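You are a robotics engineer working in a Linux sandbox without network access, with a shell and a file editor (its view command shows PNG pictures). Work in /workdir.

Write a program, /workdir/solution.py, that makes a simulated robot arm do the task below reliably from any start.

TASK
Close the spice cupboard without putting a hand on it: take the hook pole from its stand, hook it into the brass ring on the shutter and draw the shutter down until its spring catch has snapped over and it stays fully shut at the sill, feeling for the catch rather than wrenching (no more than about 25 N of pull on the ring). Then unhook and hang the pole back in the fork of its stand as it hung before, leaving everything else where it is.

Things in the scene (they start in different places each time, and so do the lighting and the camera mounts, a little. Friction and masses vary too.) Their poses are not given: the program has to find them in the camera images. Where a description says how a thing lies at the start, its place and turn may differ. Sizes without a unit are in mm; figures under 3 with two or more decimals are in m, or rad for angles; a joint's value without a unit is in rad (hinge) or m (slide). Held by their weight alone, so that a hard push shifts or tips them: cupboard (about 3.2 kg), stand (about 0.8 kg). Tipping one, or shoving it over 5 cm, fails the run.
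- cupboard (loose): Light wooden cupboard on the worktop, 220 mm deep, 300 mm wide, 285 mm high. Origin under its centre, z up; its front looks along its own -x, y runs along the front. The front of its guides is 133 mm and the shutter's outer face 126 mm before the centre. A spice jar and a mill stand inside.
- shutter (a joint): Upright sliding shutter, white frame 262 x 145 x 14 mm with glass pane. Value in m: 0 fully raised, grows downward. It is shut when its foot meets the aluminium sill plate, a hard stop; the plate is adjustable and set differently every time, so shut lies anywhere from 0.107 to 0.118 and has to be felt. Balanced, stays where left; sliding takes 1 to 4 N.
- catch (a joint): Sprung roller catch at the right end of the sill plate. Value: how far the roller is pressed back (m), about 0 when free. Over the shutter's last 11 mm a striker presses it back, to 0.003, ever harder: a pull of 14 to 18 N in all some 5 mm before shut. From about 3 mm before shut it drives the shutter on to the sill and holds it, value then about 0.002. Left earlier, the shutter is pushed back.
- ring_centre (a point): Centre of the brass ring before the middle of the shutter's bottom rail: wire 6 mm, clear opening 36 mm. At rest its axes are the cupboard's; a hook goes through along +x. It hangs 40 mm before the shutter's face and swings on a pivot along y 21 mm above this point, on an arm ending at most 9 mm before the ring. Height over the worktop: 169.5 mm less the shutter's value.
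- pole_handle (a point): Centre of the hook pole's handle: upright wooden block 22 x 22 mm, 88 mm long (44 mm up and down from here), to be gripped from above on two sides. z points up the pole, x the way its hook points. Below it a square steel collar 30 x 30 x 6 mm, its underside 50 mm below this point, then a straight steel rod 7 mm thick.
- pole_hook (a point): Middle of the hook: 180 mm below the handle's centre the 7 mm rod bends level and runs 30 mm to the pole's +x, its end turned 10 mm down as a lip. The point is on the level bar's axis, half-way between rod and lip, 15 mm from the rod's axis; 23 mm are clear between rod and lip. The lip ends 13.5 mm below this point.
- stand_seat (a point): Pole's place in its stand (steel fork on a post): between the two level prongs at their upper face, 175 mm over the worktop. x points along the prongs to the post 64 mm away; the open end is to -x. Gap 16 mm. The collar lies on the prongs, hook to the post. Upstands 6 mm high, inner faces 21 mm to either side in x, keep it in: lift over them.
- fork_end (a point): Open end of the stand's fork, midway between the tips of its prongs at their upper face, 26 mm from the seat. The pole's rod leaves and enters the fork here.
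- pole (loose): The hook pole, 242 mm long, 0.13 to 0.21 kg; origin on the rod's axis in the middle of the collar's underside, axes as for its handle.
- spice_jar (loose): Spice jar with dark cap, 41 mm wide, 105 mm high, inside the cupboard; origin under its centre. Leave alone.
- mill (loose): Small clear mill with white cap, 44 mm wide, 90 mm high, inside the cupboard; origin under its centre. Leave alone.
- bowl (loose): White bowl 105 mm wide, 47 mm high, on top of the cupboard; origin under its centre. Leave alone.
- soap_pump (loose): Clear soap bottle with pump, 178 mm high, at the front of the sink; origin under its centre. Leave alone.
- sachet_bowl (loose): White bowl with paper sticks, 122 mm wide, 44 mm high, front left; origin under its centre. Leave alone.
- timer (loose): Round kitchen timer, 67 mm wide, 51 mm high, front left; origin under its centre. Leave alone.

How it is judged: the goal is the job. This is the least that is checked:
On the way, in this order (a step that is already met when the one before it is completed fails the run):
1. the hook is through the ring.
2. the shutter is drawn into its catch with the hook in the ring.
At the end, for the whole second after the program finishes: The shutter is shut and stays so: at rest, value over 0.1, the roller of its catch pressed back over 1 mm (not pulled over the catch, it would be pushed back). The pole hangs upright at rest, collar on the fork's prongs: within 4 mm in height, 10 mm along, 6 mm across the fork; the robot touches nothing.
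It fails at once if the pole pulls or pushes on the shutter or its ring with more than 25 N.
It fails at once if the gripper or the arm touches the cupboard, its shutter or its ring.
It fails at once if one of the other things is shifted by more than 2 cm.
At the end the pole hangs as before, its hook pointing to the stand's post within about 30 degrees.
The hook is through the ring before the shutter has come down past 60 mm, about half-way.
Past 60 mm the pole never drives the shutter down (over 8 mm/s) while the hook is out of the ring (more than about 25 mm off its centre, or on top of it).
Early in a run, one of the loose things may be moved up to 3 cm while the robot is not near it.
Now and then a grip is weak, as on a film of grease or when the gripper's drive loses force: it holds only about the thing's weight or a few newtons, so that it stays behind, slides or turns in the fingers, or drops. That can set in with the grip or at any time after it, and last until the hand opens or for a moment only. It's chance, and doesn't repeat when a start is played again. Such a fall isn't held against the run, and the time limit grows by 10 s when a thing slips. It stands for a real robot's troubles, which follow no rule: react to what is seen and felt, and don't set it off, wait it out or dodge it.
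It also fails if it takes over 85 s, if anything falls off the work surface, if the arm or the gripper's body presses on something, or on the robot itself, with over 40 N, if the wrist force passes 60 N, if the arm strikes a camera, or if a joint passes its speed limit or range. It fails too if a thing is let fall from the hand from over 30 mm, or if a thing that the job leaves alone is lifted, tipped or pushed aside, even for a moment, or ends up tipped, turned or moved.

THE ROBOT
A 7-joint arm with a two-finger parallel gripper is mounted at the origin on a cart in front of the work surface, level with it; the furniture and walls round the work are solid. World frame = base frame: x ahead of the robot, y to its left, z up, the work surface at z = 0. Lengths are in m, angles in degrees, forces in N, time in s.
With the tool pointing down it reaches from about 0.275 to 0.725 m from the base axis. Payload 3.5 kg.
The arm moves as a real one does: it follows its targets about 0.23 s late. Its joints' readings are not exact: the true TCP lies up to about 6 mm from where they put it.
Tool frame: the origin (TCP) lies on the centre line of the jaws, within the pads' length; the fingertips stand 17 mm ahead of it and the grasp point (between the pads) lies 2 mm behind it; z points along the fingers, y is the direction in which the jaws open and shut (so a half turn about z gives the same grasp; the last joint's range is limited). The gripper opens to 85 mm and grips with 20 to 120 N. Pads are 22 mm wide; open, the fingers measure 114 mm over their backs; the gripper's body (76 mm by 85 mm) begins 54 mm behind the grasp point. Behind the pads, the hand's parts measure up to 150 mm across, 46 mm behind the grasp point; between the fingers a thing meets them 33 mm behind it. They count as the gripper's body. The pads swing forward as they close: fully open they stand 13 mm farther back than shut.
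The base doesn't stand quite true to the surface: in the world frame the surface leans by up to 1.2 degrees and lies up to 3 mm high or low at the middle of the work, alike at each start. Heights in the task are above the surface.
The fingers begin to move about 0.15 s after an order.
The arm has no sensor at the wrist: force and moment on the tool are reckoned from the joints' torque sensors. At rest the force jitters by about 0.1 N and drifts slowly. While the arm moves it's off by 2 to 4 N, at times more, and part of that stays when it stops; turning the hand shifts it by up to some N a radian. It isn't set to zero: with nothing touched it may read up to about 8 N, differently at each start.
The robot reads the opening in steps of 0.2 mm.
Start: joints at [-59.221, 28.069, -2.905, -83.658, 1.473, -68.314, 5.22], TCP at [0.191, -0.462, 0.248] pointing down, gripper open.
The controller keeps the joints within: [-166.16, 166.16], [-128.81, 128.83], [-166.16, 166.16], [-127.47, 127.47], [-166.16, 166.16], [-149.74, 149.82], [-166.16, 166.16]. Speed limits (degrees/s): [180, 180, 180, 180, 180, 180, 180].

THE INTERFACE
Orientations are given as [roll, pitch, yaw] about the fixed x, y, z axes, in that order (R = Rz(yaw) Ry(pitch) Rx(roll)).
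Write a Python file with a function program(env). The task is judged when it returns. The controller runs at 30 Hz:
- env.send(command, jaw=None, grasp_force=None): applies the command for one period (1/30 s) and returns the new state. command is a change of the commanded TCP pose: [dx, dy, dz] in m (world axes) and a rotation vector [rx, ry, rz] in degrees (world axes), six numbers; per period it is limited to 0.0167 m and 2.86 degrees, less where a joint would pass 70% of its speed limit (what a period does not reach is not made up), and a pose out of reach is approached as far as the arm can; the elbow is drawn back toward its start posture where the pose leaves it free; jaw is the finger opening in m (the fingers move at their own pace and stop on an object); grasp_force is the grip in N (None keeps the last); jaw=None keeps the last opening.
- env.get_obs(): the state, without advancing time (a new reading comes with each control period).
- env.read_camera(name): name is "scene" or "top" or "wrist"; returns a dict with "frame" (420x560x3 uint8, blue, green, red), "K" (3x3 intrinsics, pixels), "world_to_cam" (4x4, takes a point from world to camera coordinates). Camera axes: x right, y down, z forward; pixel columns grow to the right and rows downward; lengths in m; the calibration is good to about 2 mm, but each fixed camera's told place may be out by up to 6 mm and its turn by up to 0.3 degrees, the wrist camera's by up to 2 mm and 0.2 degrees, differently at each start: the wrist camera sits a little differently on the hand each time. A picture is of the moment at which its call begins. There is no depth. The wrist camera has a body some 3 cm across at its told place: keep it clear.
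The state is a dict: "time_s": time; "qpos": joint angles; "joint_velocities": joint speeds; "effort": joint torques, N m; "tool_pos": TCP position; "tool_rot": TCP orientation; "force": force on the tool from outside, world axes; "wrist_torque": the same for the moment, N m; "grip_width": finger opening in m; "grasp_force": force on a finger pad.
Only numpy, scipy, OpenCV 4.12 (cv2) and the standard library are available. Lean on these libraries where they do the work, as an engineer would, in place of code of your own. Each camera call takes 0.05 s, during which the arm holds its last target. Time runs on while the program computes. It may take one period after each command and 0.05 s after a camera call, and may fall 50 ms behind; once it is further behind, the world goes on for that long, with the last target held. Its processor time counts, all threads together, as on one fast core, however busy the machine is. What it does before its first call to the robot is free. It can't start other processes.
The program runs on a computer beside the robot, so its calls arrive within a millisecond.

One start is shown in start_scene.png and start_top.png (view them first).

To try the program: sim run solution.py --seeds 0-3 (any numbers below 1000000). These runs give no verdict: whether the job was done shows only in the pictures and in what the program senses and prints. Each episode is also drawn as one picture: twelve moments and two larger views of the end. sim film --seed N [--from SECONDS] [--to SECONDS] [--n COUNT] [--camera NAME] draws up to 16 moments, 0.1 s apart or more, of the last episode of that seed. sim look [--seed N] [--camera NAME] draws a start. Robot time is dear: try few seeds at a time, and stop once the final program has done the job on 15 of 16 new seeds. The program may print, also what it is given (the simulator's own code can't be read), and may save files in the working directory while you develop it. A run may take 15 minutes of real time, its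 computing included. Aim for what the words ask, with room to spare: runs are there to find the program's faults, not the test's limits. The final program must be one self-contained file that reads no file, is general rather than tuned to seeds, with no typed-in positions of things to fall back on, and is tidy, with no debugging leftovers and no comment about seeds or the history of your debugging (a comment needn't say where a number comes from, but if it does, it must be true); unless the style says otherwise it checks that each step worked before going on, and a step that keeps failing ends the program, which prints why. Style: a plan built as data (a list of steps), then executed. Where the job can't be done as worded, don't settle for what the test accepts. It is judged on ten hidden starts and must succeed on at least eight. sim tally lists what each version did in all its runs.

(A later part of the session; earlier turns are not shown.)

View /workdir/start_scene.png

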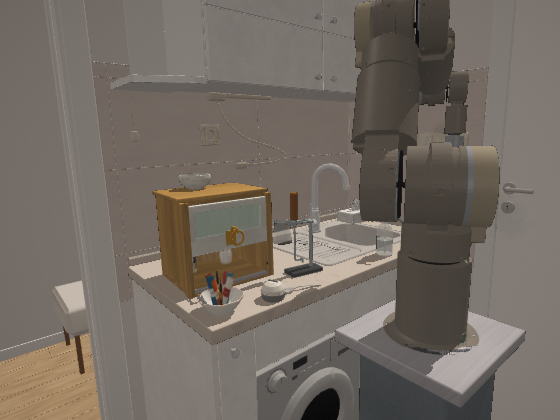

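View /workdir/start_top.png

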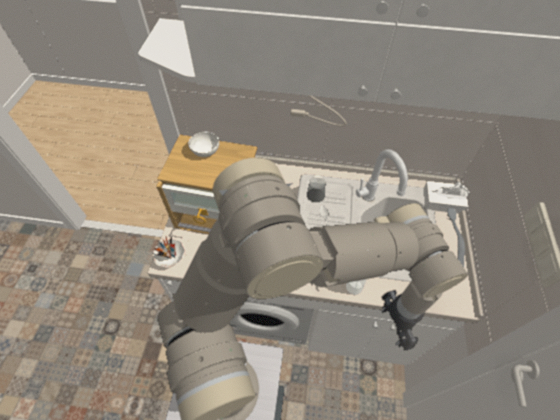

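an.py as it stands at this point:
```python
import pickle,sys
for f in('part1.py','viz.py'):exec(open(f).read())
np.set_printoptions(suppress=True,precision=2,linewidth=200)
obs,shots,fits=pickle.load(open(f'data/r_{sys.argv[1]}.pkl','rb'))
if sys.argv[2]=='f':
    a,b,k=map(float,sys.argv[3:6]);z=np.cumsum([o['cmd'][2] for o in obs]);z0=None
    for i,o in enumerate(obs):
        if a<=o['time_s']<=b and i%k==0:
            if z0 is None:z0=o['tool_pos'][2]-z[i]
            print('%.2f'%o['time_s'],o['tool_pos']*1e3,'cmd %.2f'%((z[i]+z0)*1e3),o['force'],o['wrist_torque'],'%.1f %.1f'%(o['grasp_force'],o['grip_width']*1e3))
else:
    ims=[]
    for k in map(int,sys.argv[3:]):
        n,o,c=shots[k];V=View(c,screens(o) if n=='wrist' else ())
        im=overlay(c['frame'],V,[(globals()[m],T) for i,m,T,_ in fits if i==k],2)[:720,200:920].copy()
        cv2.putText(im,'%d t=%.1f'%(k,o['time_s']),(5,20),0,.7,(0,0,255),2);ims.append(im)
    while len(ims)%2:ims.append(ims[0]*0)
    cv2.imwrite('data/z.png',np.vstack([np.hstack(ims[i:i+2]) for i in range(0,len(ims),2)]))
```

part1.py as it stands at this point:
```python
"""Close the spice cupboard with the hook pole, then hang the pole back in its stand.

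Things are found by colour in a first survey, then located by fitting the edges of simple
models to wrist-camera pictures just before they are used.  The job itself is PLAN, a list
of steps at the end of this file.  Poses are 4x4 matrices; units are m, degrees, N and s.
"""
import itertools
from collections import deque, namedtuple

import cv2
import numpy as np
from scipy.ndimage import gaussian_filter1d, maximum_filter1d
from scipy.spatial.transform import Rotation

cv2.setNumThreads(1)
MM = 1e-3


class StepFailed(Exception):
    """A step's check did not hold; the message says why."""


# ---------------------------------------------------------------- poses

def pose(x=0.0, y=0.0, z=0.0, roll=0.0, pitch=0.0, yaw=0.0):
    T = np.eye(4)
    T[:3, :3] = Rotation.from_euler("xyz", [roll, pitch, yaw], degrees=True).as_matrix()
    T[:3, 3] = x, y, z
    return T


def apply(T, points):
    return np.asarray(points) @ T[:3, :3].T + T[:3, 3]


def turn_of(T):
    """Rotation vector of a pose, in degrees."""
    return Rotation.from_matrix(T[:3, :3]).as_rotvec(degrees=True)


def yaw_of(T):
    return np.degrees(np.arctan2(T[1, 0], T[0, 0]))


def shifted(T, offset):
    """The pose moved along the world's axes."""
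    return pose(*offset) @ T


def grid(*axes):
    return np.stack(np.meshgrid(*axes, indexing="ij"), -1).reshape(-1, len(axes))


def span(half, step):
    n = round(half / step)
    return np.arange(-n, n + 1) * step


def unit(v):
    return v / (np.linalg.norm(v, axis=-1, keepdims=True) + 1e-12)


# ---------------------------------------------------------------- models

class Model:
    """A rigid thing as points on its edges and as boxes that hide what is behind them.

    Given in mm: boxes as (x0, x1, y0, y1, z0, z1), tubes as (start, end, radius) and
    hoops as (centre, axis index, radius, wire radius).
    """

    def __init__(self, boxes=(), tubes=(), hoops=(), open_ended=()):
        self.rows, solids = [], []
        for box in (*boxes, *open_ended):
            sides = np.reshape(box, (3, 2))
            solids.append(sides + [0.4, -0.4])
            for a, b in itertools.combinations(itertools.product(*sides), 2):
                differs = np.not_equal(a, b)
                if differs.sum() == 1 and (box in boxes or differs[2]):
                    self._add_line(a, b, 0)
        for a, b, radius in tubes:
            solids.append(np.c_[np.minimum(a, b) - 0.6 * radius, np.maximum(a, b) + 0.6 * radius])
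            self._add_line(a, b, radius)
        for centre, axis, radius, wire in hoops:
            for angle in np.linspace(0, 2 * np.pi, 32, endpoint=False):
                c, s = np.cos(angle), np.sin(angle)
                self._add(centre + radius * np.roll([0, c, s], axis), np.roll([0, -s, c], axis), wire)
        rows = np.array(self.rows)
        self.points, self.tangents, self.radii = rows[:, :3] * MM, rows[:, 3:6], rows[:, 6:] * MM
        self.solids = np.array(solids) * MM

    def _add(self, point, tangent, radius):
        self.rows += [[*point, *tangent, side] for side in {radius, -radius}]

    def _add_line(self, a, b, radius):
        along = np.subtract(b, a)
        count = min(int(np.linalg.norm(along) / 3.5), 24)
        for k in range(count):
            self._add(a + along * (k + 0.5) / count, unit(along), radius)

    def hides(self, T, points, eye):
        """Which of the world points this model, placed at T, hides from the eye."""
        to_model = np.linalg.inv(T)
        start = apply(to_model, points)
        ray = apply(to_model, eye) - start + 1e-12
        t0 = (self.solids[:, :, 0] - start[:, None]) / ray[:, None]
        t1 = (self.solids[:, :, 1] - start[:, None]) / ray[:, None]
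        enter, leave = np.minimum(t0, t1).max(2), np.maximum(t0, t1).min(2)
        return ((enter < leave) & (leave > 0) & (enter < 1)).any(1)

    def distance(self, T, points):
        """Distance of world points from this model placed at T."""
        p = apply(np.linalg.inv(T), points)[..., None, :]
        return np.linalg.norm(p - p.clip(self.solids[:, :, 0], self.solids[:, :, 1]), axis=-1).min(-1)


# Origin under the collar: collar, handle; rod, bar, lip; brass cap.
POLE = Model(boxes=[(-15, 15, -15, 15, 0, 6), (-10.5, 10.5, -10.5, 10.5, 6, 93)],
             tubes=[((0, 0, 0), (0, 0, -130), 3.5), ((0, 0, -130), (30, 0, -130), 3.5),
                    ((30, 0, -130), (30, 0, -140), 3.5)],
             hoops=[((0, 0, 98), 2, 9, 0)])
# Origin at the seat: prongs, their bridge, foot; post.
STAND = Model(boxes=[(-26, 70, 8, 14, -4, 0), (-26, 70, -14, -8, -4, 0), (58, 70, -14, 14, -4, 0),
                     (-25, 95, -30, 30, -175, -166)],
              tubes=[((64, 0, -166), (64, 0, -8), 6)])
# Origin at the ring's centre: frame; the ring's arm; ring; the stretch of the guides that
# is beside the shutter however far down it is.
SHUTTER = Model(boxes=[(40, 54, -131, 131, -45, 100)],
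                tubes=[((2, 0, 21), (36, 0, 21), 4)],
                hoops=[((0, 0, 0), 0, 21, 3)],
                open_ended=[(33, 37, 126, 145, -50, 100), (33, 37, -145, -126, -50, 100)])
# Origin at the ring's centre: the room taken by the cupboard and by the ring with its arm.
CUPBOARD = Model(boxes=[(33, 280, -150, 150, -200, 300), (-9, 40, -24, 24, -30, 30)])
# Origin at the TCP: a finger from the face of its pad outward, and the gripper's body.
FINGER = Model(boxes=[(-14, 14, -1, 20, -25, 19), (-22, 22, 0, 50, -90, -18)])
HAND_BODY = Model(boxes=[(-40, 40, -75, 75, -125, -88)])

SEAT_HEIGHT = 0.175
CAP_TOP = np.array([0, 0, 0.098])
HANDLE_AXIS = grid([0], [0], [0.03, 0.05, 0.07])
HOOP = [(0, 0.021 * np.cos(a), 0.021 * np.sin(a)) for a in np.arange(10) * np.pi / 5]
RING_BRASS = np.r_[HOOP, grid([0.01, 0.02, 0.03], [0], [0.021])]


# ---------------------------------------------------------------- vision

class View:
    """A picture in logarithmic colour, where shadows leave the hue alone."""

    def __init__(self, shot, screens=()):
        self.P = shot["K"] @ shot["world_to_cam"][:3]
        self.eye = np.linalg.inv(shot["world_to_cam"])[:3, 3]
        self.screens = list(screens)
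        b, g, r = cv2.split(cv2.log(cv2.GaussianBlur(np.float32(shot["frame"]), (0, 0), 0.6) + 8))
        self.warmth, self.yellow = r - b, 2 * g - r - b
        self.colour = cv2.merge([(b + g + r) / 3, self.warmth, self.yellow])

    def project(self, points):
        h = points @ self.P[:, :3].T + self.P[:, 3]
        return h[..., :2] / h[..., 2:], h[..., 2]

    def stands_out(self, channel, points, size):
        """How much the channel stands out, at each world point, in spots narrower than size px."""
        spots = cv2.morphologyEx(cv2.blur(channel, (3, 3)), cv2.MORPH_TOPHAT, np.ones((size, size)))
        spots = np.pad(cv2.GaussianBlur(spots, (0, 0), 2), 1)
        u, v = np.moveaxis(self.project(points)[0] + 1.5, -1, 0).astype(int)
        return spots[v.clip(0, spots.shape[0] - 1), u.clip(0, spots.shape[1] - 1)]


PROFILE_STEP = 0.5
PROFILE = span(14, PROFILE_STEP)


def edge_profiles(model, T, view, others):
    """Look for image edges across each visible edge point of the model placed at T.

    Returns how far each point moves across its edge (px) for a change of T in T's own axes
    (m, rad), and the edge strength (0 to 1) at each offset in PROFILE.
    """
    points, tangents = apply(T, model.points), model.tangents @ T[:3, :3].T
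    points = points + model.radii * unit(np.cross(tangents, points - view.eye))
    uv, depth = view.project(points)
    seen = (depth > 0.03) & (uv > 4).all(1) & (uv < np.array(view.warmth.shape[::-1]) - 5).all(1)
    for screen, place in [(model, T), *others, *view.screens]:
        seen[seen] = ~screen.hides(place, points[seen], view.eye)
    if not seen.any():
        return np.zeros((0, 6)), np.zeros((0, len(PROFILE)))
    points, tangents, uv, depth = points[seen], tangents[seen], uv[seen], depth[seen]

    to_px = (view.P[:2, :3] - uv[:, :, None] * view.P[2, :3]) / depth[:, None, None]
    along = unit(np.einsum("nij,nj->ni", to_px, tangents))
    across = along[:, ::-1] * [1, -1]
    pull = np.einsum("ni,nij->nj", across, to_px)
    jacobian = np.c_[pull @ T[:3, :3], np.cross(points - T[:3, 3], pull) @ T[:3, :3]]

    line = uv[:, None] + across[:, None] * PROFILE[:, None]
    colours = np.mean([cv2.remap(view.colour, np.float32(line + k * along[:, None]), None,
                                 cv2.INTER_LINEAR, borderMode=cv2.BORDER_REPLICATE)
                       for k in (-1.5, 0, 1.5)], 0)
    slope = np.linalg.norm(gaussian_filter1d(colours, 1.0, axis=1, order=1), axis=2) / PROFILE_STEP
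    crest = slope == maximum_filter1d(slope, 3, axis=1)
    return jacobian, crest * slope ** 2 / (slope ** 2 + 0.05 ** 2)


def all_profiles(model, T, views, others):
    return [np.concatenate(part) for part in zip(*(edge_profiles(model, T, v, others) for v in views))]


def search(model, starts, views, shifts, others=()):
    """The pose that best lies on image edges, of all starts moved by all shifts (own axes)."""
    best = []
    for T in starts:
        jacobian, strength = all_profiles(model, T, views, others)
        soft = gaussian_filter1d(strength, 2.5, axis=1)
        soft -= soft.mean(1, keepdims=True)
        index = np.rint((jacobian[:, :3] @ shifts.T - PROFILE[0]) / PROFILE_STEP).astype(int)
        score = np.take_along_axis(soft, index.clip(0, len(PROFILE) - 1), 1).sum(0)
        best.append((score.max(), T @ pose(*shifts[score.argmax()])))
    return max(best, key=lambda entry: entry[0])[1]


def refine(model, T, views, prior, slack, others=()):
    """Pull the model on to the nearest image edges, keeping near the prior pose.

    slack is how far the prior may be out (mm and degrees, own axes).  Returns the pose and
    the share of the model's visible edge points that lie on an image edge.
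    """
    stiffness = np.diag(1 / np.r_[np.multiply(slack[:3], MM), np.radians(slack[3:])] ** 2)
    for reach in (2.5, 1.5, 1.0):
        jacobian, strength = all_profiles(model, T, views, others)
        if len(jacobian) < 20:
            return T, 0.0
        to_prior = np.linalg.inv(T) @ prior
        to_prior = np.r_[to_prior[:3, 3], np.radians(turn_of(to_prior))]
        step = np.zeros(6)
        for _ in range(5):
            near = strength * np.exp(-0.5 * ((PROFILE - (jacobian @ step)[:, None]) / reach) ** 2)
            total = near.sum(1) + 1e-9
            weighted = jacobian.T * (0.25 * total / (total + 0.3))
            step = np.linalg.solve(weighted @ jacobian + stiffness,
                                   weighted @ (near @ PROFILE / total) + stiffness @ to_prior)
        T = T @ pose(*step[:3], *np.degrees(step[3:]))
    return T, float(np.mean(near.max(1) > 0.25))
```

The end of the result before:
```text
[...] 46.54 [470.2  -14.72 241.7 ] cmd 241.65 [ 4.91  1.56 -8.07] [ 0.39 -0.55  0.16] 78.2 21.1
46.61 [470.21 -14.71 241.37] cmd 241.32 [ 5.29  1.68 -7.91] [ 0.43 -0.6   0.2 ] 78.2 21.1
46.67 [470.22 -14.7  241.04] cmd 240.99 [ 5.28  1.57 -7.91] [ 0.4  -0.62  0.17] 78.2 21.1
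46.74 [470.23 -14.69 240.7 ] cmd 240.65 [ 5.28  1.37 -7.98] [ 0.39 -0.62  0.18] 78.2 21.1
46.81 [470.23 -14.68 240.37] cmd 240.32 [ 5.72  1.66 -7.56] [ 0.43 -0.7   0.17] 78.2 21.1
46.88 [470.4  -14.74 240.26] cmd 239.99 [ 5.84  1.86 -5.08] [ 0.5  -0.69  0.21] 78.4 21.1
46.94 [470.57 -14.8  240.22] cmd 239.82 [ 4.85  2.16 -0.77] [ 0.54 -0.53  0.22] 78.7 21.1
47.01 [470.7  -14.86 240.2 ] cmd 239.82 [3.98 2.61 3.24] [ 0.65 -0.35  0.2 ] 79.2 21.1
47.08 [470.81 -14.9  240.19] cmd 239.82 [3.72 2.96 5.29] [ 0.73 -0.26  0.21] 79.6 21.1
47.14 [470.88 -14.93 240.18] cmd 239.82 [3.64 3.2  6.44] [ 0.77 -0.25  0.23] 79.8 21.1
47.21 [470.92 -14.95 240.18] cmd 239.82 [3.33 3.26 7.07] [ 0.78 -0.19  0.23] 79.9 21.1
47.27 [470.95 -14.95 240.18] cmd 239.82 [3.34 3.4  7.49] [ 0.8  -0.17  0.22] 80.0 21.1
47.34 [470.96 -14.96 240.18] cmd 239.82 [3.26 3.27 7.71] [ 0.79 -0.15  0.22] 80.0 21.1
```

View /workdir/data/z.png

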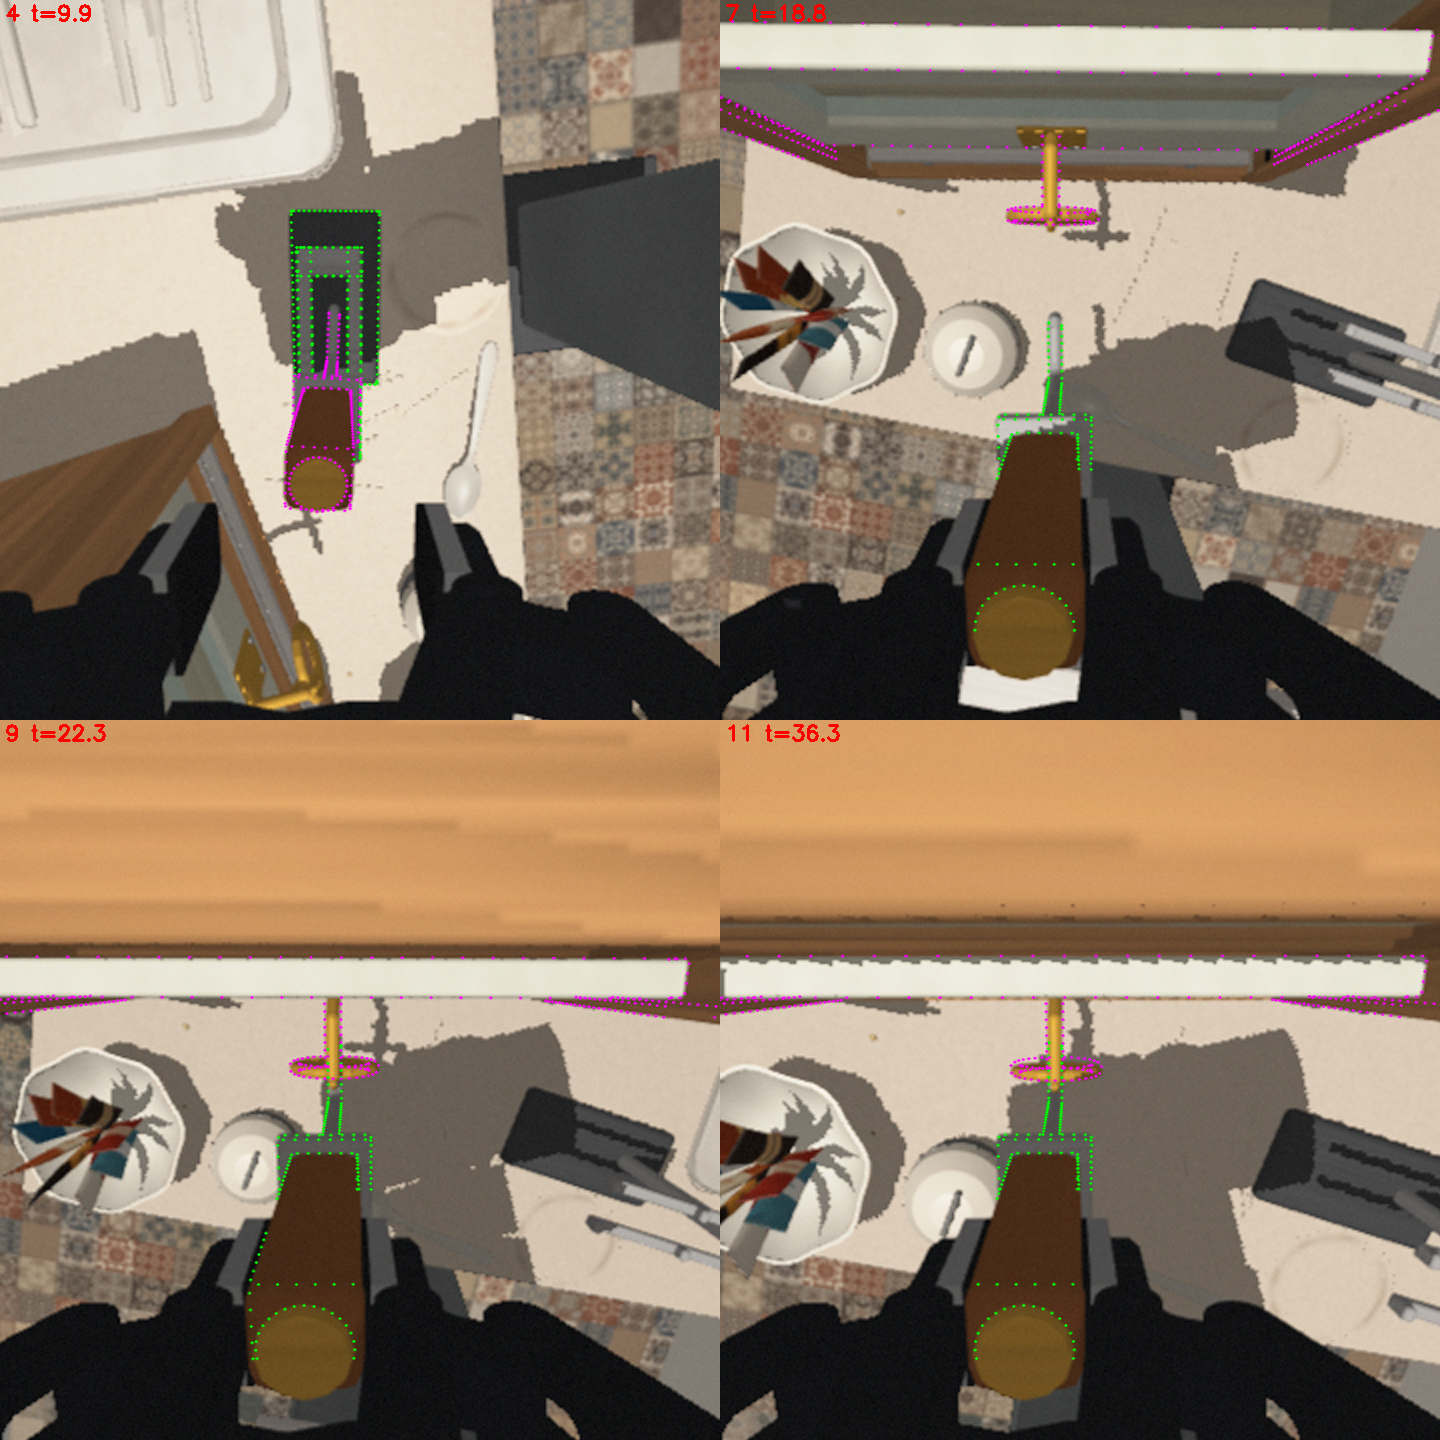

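```bash
cd /workdir; cat > t2.py <<'E'
import pickle,time
for f in('part1.py','part2.py','viz.py'):exec(open(f).read())
np.set_printoptions(suppress=True)
obs,shots,fits=pickle.load(open(f'data/r_27011.pkl','rb'))
V=[View(c,screens(o) if n=='wrist' else ()) for n,o,c in shots]
P0=[T for i,m,T,_ in fits if m=='POLE'][0]
def sc(m,T,vs,oth=()):
    J,st=all_profiles(m,T,vs,oth);return (st*np.exp(-.5*(PROFILE/.8)**2)).max(1).mean()
for r in(8.5,9,9.5):
    m=Model(boxes=[(-1,1,-1,1,0,1)],hoops=[((0,0,98.5),2,r,0)])
    for ks in([1,2],[3,4],[3,4,5],[4],[5]):
        vs=[V[k] for k in ks];T=search(m,[P0],vs,grid(*[span(.004,.002)]*3))
        for _ in range(3):T,q=refine(m,T,vs,T,[9,9,9,.01,.01,.01])
        print(r,ks,show(T),round(sc(m,T,vs),2))
for ks in([1,2],[3,4],[3,4,5],[3],[4],[5]):
    vs=[V[k] for k in ks];T=P0
    for _ in range(3):T,q=refine(POLE,T,vs,T,[9,9,9,1,1,3])
    print(ks,show(T),round(sc(POLE,T,vs),2))
T=[T for i,m,T,_ in fits if m=='POLE' and i==7][0]
a=overlay(shots[7][2]['frame'][140:350,220:340],V[7],[],6);b=overlay(shots[7][2]['frame'],V[7],[(POLE,T)],6)[840:2100,1320:2040]
cv2.imwrite('data/z.png',np.hstack([a,b]))
E
python3 t2.py
```

View /workdir/data/z.png

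```text
8.5 [1, 2] [472.4 -15.4 170.1] [   1.4    0.1 -100.5] 0.68
8.5 [3, 4] [473.2 -14.4 173.8] [   1.4    0.1 -100.5] 0.61
8.5 [3, 4, 5] [473.2 -14.5 174.3] [   1.4    0.1 -100.5] 0.55
8.5 [4] [472.3 -18.1 182.7] [   1.4    0.1 -100.5] 0.83
8.5 [5] [473.4 -15.5 171.8] [   1.4    0.1 -100.5] 0.4
9 [1, 2] [472.8 -15.5 169.8] [   1.4    0.1 -100.5] 0.68
9 [3, 4] [473.8 -13.8 171.7] [   1.4    0.1 -100.5] 0.84
9 [3, 4, 5] [473.8 -13.6 170.7] [   1.4    0.1 -100.5] 0.73
9 [4] [473.5 -14.4 173. ] [   1.4    0.1 -100.5] 0.86
9 [5] [473.8 -13.6 169.8] [   1.4    0.1 -100.5] 0.65
9.5 [1, 2] [473.5 -15.5 168.9] [   1.4    0.1 -100.5] 0.57
9.5 [3, 4] [474.6 -13.  169.4] [   1.4    0.1 -100.5] 0.66
9.5 [3, 4, 5] [474.2 -13.3 170. ] [   1.4    0.1 -100.5] 0.62
9.5 [4] [474.8 -10.8 163.3] [   1.4    0.1 -100.5] 0.85
9.5 [5] [474.2 -11.6 167.8] [   1.4    0.1 -100.5] 0.72
[1, 2] [471.2 -17.  169.3] [  0.4  -0.7 -94. ] 0.5
[3, 4] [473.7 -13.5 171.6] [   1.4    0.1 -100.5] 0.56
[3, 4, 5] [473.7 -13.4 170.8] [   1.4    0.1 -100.5] 0.56
[3] [476.6 -13.  160.6] [   1.    -1.  -101.6] 0.48
[4] [473.8 -13.1 169.7] [   1.4    0.  -100.1] 0.72
[5] [473.5 -13.6 172.1] [   1.6    0.5 -100.4] 0.63
```

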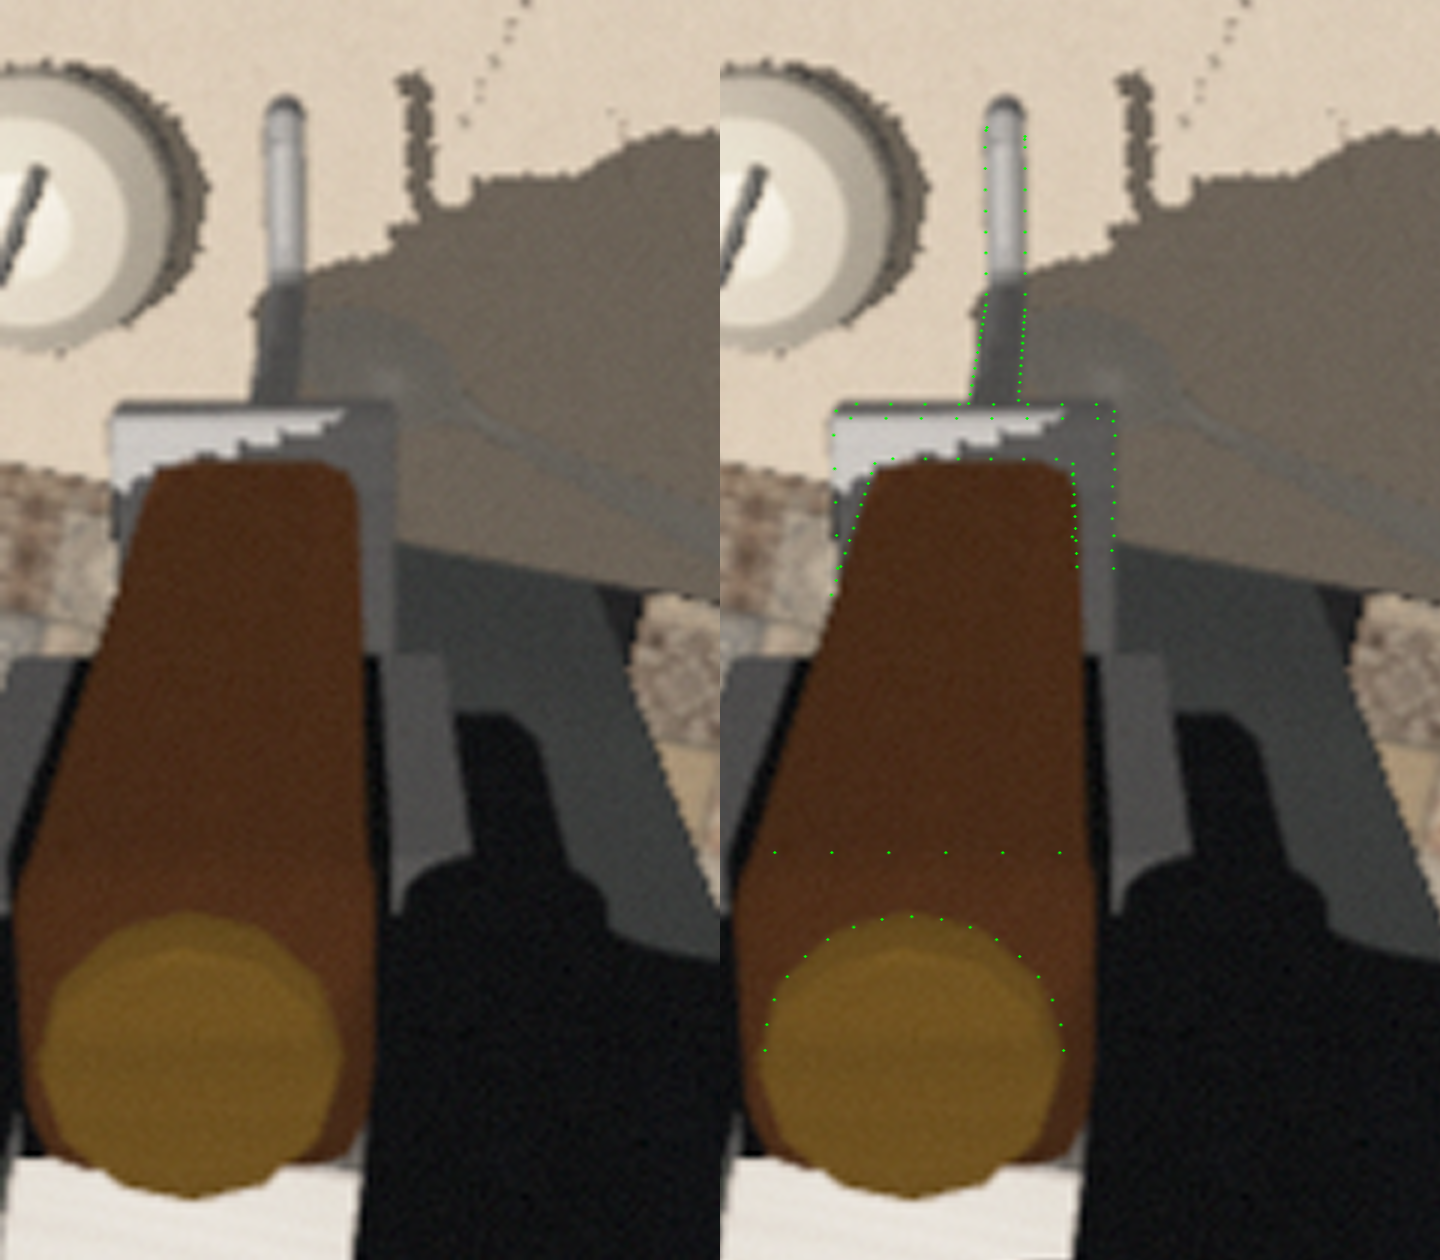

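```bash
cd /workdir; python3 - <<'E'
s=open('part1.py').read()
a=s.index('class Model:');b=s.index('    def _add(self')
s=s[:a]+'''class Model:
    """A rigid thing as points on its edges and as boxes that hide what is behind them.

    Given in mm: boxes and posts as (x0, x1, y0, y1, z0, z1), of posts only the upright edges
    counting; tubes as (start, end, radius); arcs as (centre, axis index, radius, wire radius,
    degrees to either side of the next axis).
    """

    def __init__(self, boxes=(), posts=(), tubes=(), arcs=()):
        self.rows, solids = [], []
        for box in (*boxes, *posts):
            sides = np.reshape(box, (3, 2))
            solids.append(sides + [0.4, -0.4])
            for a, b in itertools.combinations(itertools.product(*sides), 2):
                differs = np.not_equal(a, b)
                if differs.sum() == 1 and (box in boxes or differs[2]):
                    self._add_line(a, b, 0)
        for a, b, radius in tubes:
            solids.append(np.c_[np.minimum(a, b) - 0.6 * radius, np.maximum(a, b) + 0.6 * radius])
            self._add_line(a, b, radius)
        for centre, axis, radius, wire, extent in arcs:
            for angle in np.radians(np.arange(6 - extent, extent, 12)):
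                c, s = np.cos(angle), np.sin(angle)
                self._add(centre + radius * np.roll([0, c, s], axis), np.roll([0, -s, c], axis), wire)
        rows = np.array(self.rows)
        self.points, self.tangents, self.radii = rows[:, :3] * MM, rows[:, 3:6], rows[:, 6:] * MM
        self.solids = np.array(solids) * MM

'''+s[b:]
a=s.index('# Origin under the collar');b=s.index('# Origin at the seat')
s=s[:a]+'''# Origin under the collar: collar; handle; its foot, rod, bar and lip; cap and tip of the hook.
POLE = Model(boxes=[(-15, 15, -15, 15, 0, 6)], posts=[(-9, 9, -11, 11, 8, 92)],
             tubes=[((11, -8, 8), (11, 8, 8), 0), ((0, 0, 0), (0, 0, -130), 3.5),
                    ((0, 0, -130), (30, 0, -130), 3.5), ((30, 0, -130), (30, 0, -140), 3.5)],
             arcs=[((0, 0, 98), 2, 9, 0, 180), ((0, 0, 94), 2, 9, 0, 72), ((30, 0, -130), 2, 3.5, 0, 60)])
'''+s[b:]
s=s.replace("""                hoops=[((0, 0, 0), 0, 21, 3)],
                open_ended=[""","""                arcs=[((0, 0, 0), 0, 21, 3, 180)],
                posts=[""")
s=s.replace("FINGER = Model(boxes=[(-14, 14, -1, 20, -25, 19), (-22, 22, 0, 50, -90, -18)])","FINGER = Model(boxes=[(-12, 12, 1, 16, -25, 19), (-20, 20, 4, 50, -70, -18)])")
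open('part1.py','w').write(s)
E
cat > t2.py <<'E'
import pickle,time
for f in('part1.py','part2.py','viz.py'):exec(open(f).read())
np.set_printoptions(suppress=True)
obs,shots,fits=pickle.load(open(f'data/r_27011.pkl','rb'))
V=[View(c,screens(o) if n=='wrist' else ()) for n,o,c in shots]
P0=[T for i,m,T,_ in fits if m=='POLE'][0]
def sc(m,T,vs,oth=(),w=.8):
    J,st=all_profiles(m,T,vs,oth);return (st*np.exp(-.5*(PROFILE/w)**2)).max(1).mean()
for ks in([3,4],[3,4,5],[4],[5]):
    vs=[V[k] for k in ks];T=P0
    for _ in range(3):T,q=refine(POLE,T,vs,T,[9,9,9,1,1,3])
    print(ks,show(T),round(sc(POLE,T,vs),2))
G=pose(z=.0685,roll=180)
for k in range(5,14):
    o=shots[k][1];tool=pose(*o['tool_pos'],*o['tool_rot'])
    starts = [tool @ pose(pitch=pitch) @ pose(z=z) @ np.linalg.inv(G) for pitch in span(21, 3) for z in (0, 0.012, 0.024, 0.036)]
    T = search(POLE, starts, [V[k]], grid(span(0.004, 0.001), span(0.002, 0.001), span(0.006, 0.002)))
    T, match = refine(POLE, T, [V[k]], T, [3, 2, 4, 0.5, 2, 1]);print(k,show(np.linalg.inv(T)@tool@pose(roll=180)),round(match,2),round(sc(POLE,T,[V[k]]),2))
rng=np.random.default_rng(0)
for i,m,T,q in fits:
    if i in(2,4,7,9,13,14):
        M=globals()[m];w=[]
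        for _ in range(12):
            a=rng.uniform(0,6.28);g=T@pose(.025*np.cos(a),.025*np.sin(a));W,qq=refine(M,g,[V[i]],g,[9,9,3,1,1,5]);w.append((qq,sc(M,W,[V[i]])))
        T,q=refine(M,T,[V[i]],T,[9,9,3,1,1,5])
        print(i,m,'right',round(q,2),round(sc(M,T,[V[i]]),2),'wrong max',np.max(w,0).round(2),'mean',np.mean(w,0).round(2))
E
python3 t2.py
```

```text
[3, 4] [473.6 -14.4 172.3] [   1.3   -0.5 -100.3] 0.56
[3, 4, 5] [473.  -14.8 174.4] [  1.4  -0.6 -99.1] 0.57
[4] [473.9 -13.2 165.9] [  1.3  -1.1 -99.4] 0.71
[5] [473.1 -14.3 172.4] [  1.4  -1.  -98.8] 0.73
5 [ 0.7  0.5 71.6] [-0.1  1.  -1. ] 0.87 0.66
6 [ 0.5  0.6 71.6] [-0.1  1.  -0.9] 0.89 0.68
7 [ 0.5  0.4 70.6] [-0.2  0.2 -0.5] 0.93 0.66
8 [ 0.5  0.4 70.8] [-0.2  0.3 -0.5] 0.9 0.63
9 [ 0.2  0.6 67. ] [-0.2  0.9 -0.8] 0.89 0.61
10 [ 0.6  0.4 70.9] [-0.2  0.4 -0.9] 0.84 0.62
11 [ 0.5  0.4 67.9] [-0.1  1.2 -0.7] 0.93 0.62
12 [ 0.4  0.4 70.6] [-0.2  0.2 -0.6] 0.88 0.61
13 [ 0.8  0.4 72. ] [-0.1  1.  -0.5] 0.9 0.65
2 SHUTTER right 0.99 0.73 wrong max [0.69 0.47] mean [0.52 0.33]
2 STAND right 0.89 0.59 wrong max [0.56 0.38] mean [0.49 0.3 ]
4 STAND right 0.8 0.68 wrong max [0.59 0.48] mean [0.42 0.33]
4 POLE right 0.91 0.67 wrong max [0.46 0.28] mean [0.37 0.24]
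7 POLE right 0.92 0.67 wrong max [0.48 0.31] mean [0.38 0.25]
7 SHUTTER right 0.89 0.64 wrong max [0.52 0.32] mean [0.38 0.23]
9 POLE right 0.86 0.62 wrong max [0.51 0.36] mean [0.37 0.25]
9 SHUTTER right 0.92 0.67 wrong max [0.69 0.51] mean [0.52 0.37]
13 POLE right 0.89 0.68 wrong max [0.42 0.33] mean [0.34 0.22]
13 STAND right 0.92 0.74 wrong max [0.64 0.48] mean [0.43 0.34]
14 POLE right 0.96 0.75 wrong max [0.5  0.38] mean [0.36 0.25]
```

```bash
cd /workdir; sed -i 's/((0, 0, 98), 2, 9, 0, 180)/((0, 0, 98), 2, -9, 0, 108)/; s/for _ in range(5):/for _ in range(8):/' part1.py; python3 t2.py | head -13
cat > t3.py <<'E'
import pickle,time
for f in('part1.py','part2.py','viz.py'):exec(open(f).read())
np.set_printoptions(suppress=True)
obs,shots,fits=pickle.load(open(f'data/r_27011.pkl','rb'))
V=[View(c,screens(o) if n=='wrist' else ()) for n,o,c in shots]
R0=[T for i,m,T,_ in fits if m=='SHUTTER' and i==8][0]
RG=Model(tubes=[((2,0,21),(36,0,21),4)],arcs=[((0,0,0),0,21,3,180)])
for ks in([1,2],[7,8,9],[7,9]):
    vs=[V[k] for k in ks];print('ring',ks,show(refine(RG,R0,vs,R0,[20,20,20,.1,.1,.1])[0]))
    for top in(100,102,104):
        m=Model(boxes=[(40,54,-131,131,top-145,top)],tubes=[((2,0,21),(36,0,21),4)],arcs=[((0,0,0),0,21,3,180)],posts=[(33, 37, 126, 145, -50, 100), (33, 37, -145, -126, -50, 100)])
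        T=R0
        for _ in range(2):T,q=refine(m,T,vs,T,[20,20,20,1,1,5])
        J,st=all_profiles(m,T,vs,());print(top,show(T),(st*np.exp(-.5*(PROFILE/.8)**2)).max(1).mean())
E
python3 t3.py
```

```text
[3, 4] [473.6 -14.4 172.8] [   1.3   -0.6 -100.4] 0.55
[3, 4, 5] [473.  -14.7 174.3] [  1.4  -0.7 -99.2] 0.59
[4] [474.  -12.9 165.6] [  1.3  -1.3 -99.6] 0.75
[5] [473.1 -14.3 172.4] [  1.4  -1.1 -98.8] 0.76
5 [ 0.2  0.5 67. ] [-0.1  1.1 -0.5] 0.92 0.73
6 [ 0.3  0.5 67.3] [-0.1  1.  -0.4] 0.94 0.76
7 [ 0.4  0.4 67.2] [-0.1  0.9 -0.3] 0.99 0.71
8 [ 0.4  0.5 67.4] [-0.1  1.  -0.4] 0.95 0.68
9 [ 0.3  0.6 67.1] [-0.2  1.  -0.8] 0.91 0.64
10 [ 0.2  0.5 66.9] [-0.2  1.1 -0.8] 0.9 0.65
11 [ 0.7  0.4 68. ] [-0.1  1.3 -0.7] 0.95 0.65
12 [ 0.1  0.4 66.7] [-0.1  0.9 -0.5] 0.94 0.67
13 [ 0.6  0.5 67.8] [-0.1  1.1 -0.5] 0.95 0.76
ring [1, 2] [509.  153.4 125.6] [-0.3 -0.7 10.8]
100 [508.2 150.7 130.3] [-0.1 -1.4 11.4] 0.4773928462382304
102 [508.  153.  127.9] [-1.2 -1.4 10.5] 0.5395715388364051
104 [508.3 153.1 126. ] [-1.1 -1.5 10.6] 0.5273473415330825
ring [7, 8, 9] [507.7 151.2 125.3] [-0.3 -0.7 10.8]
100 [508.1 151.  128.8] [-0.6 -0.8 10.7] 0.6478161698943271
102 [508.1 151.  126.9] [-0.6 -0.8 10.7] 0.6515950535636026
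104 [508.1 151.  125. ] [-0.6 -0.8 10.7] 0.6463802895518423
ring [7, 9] [507.8 151.3 126.6] [-0.3 -0.7 10.8]
100 [508.2 151.  128.7] [-0.5 -0.9 10.7] 0.646681892742729
102 [508.2 151.  126.8] [-0.5 -0.9 10.7] 0.6458920118985099
104 [508.3 151.1 124.8] [-0.5 -0.8 10.7] 0.64486573578394
```

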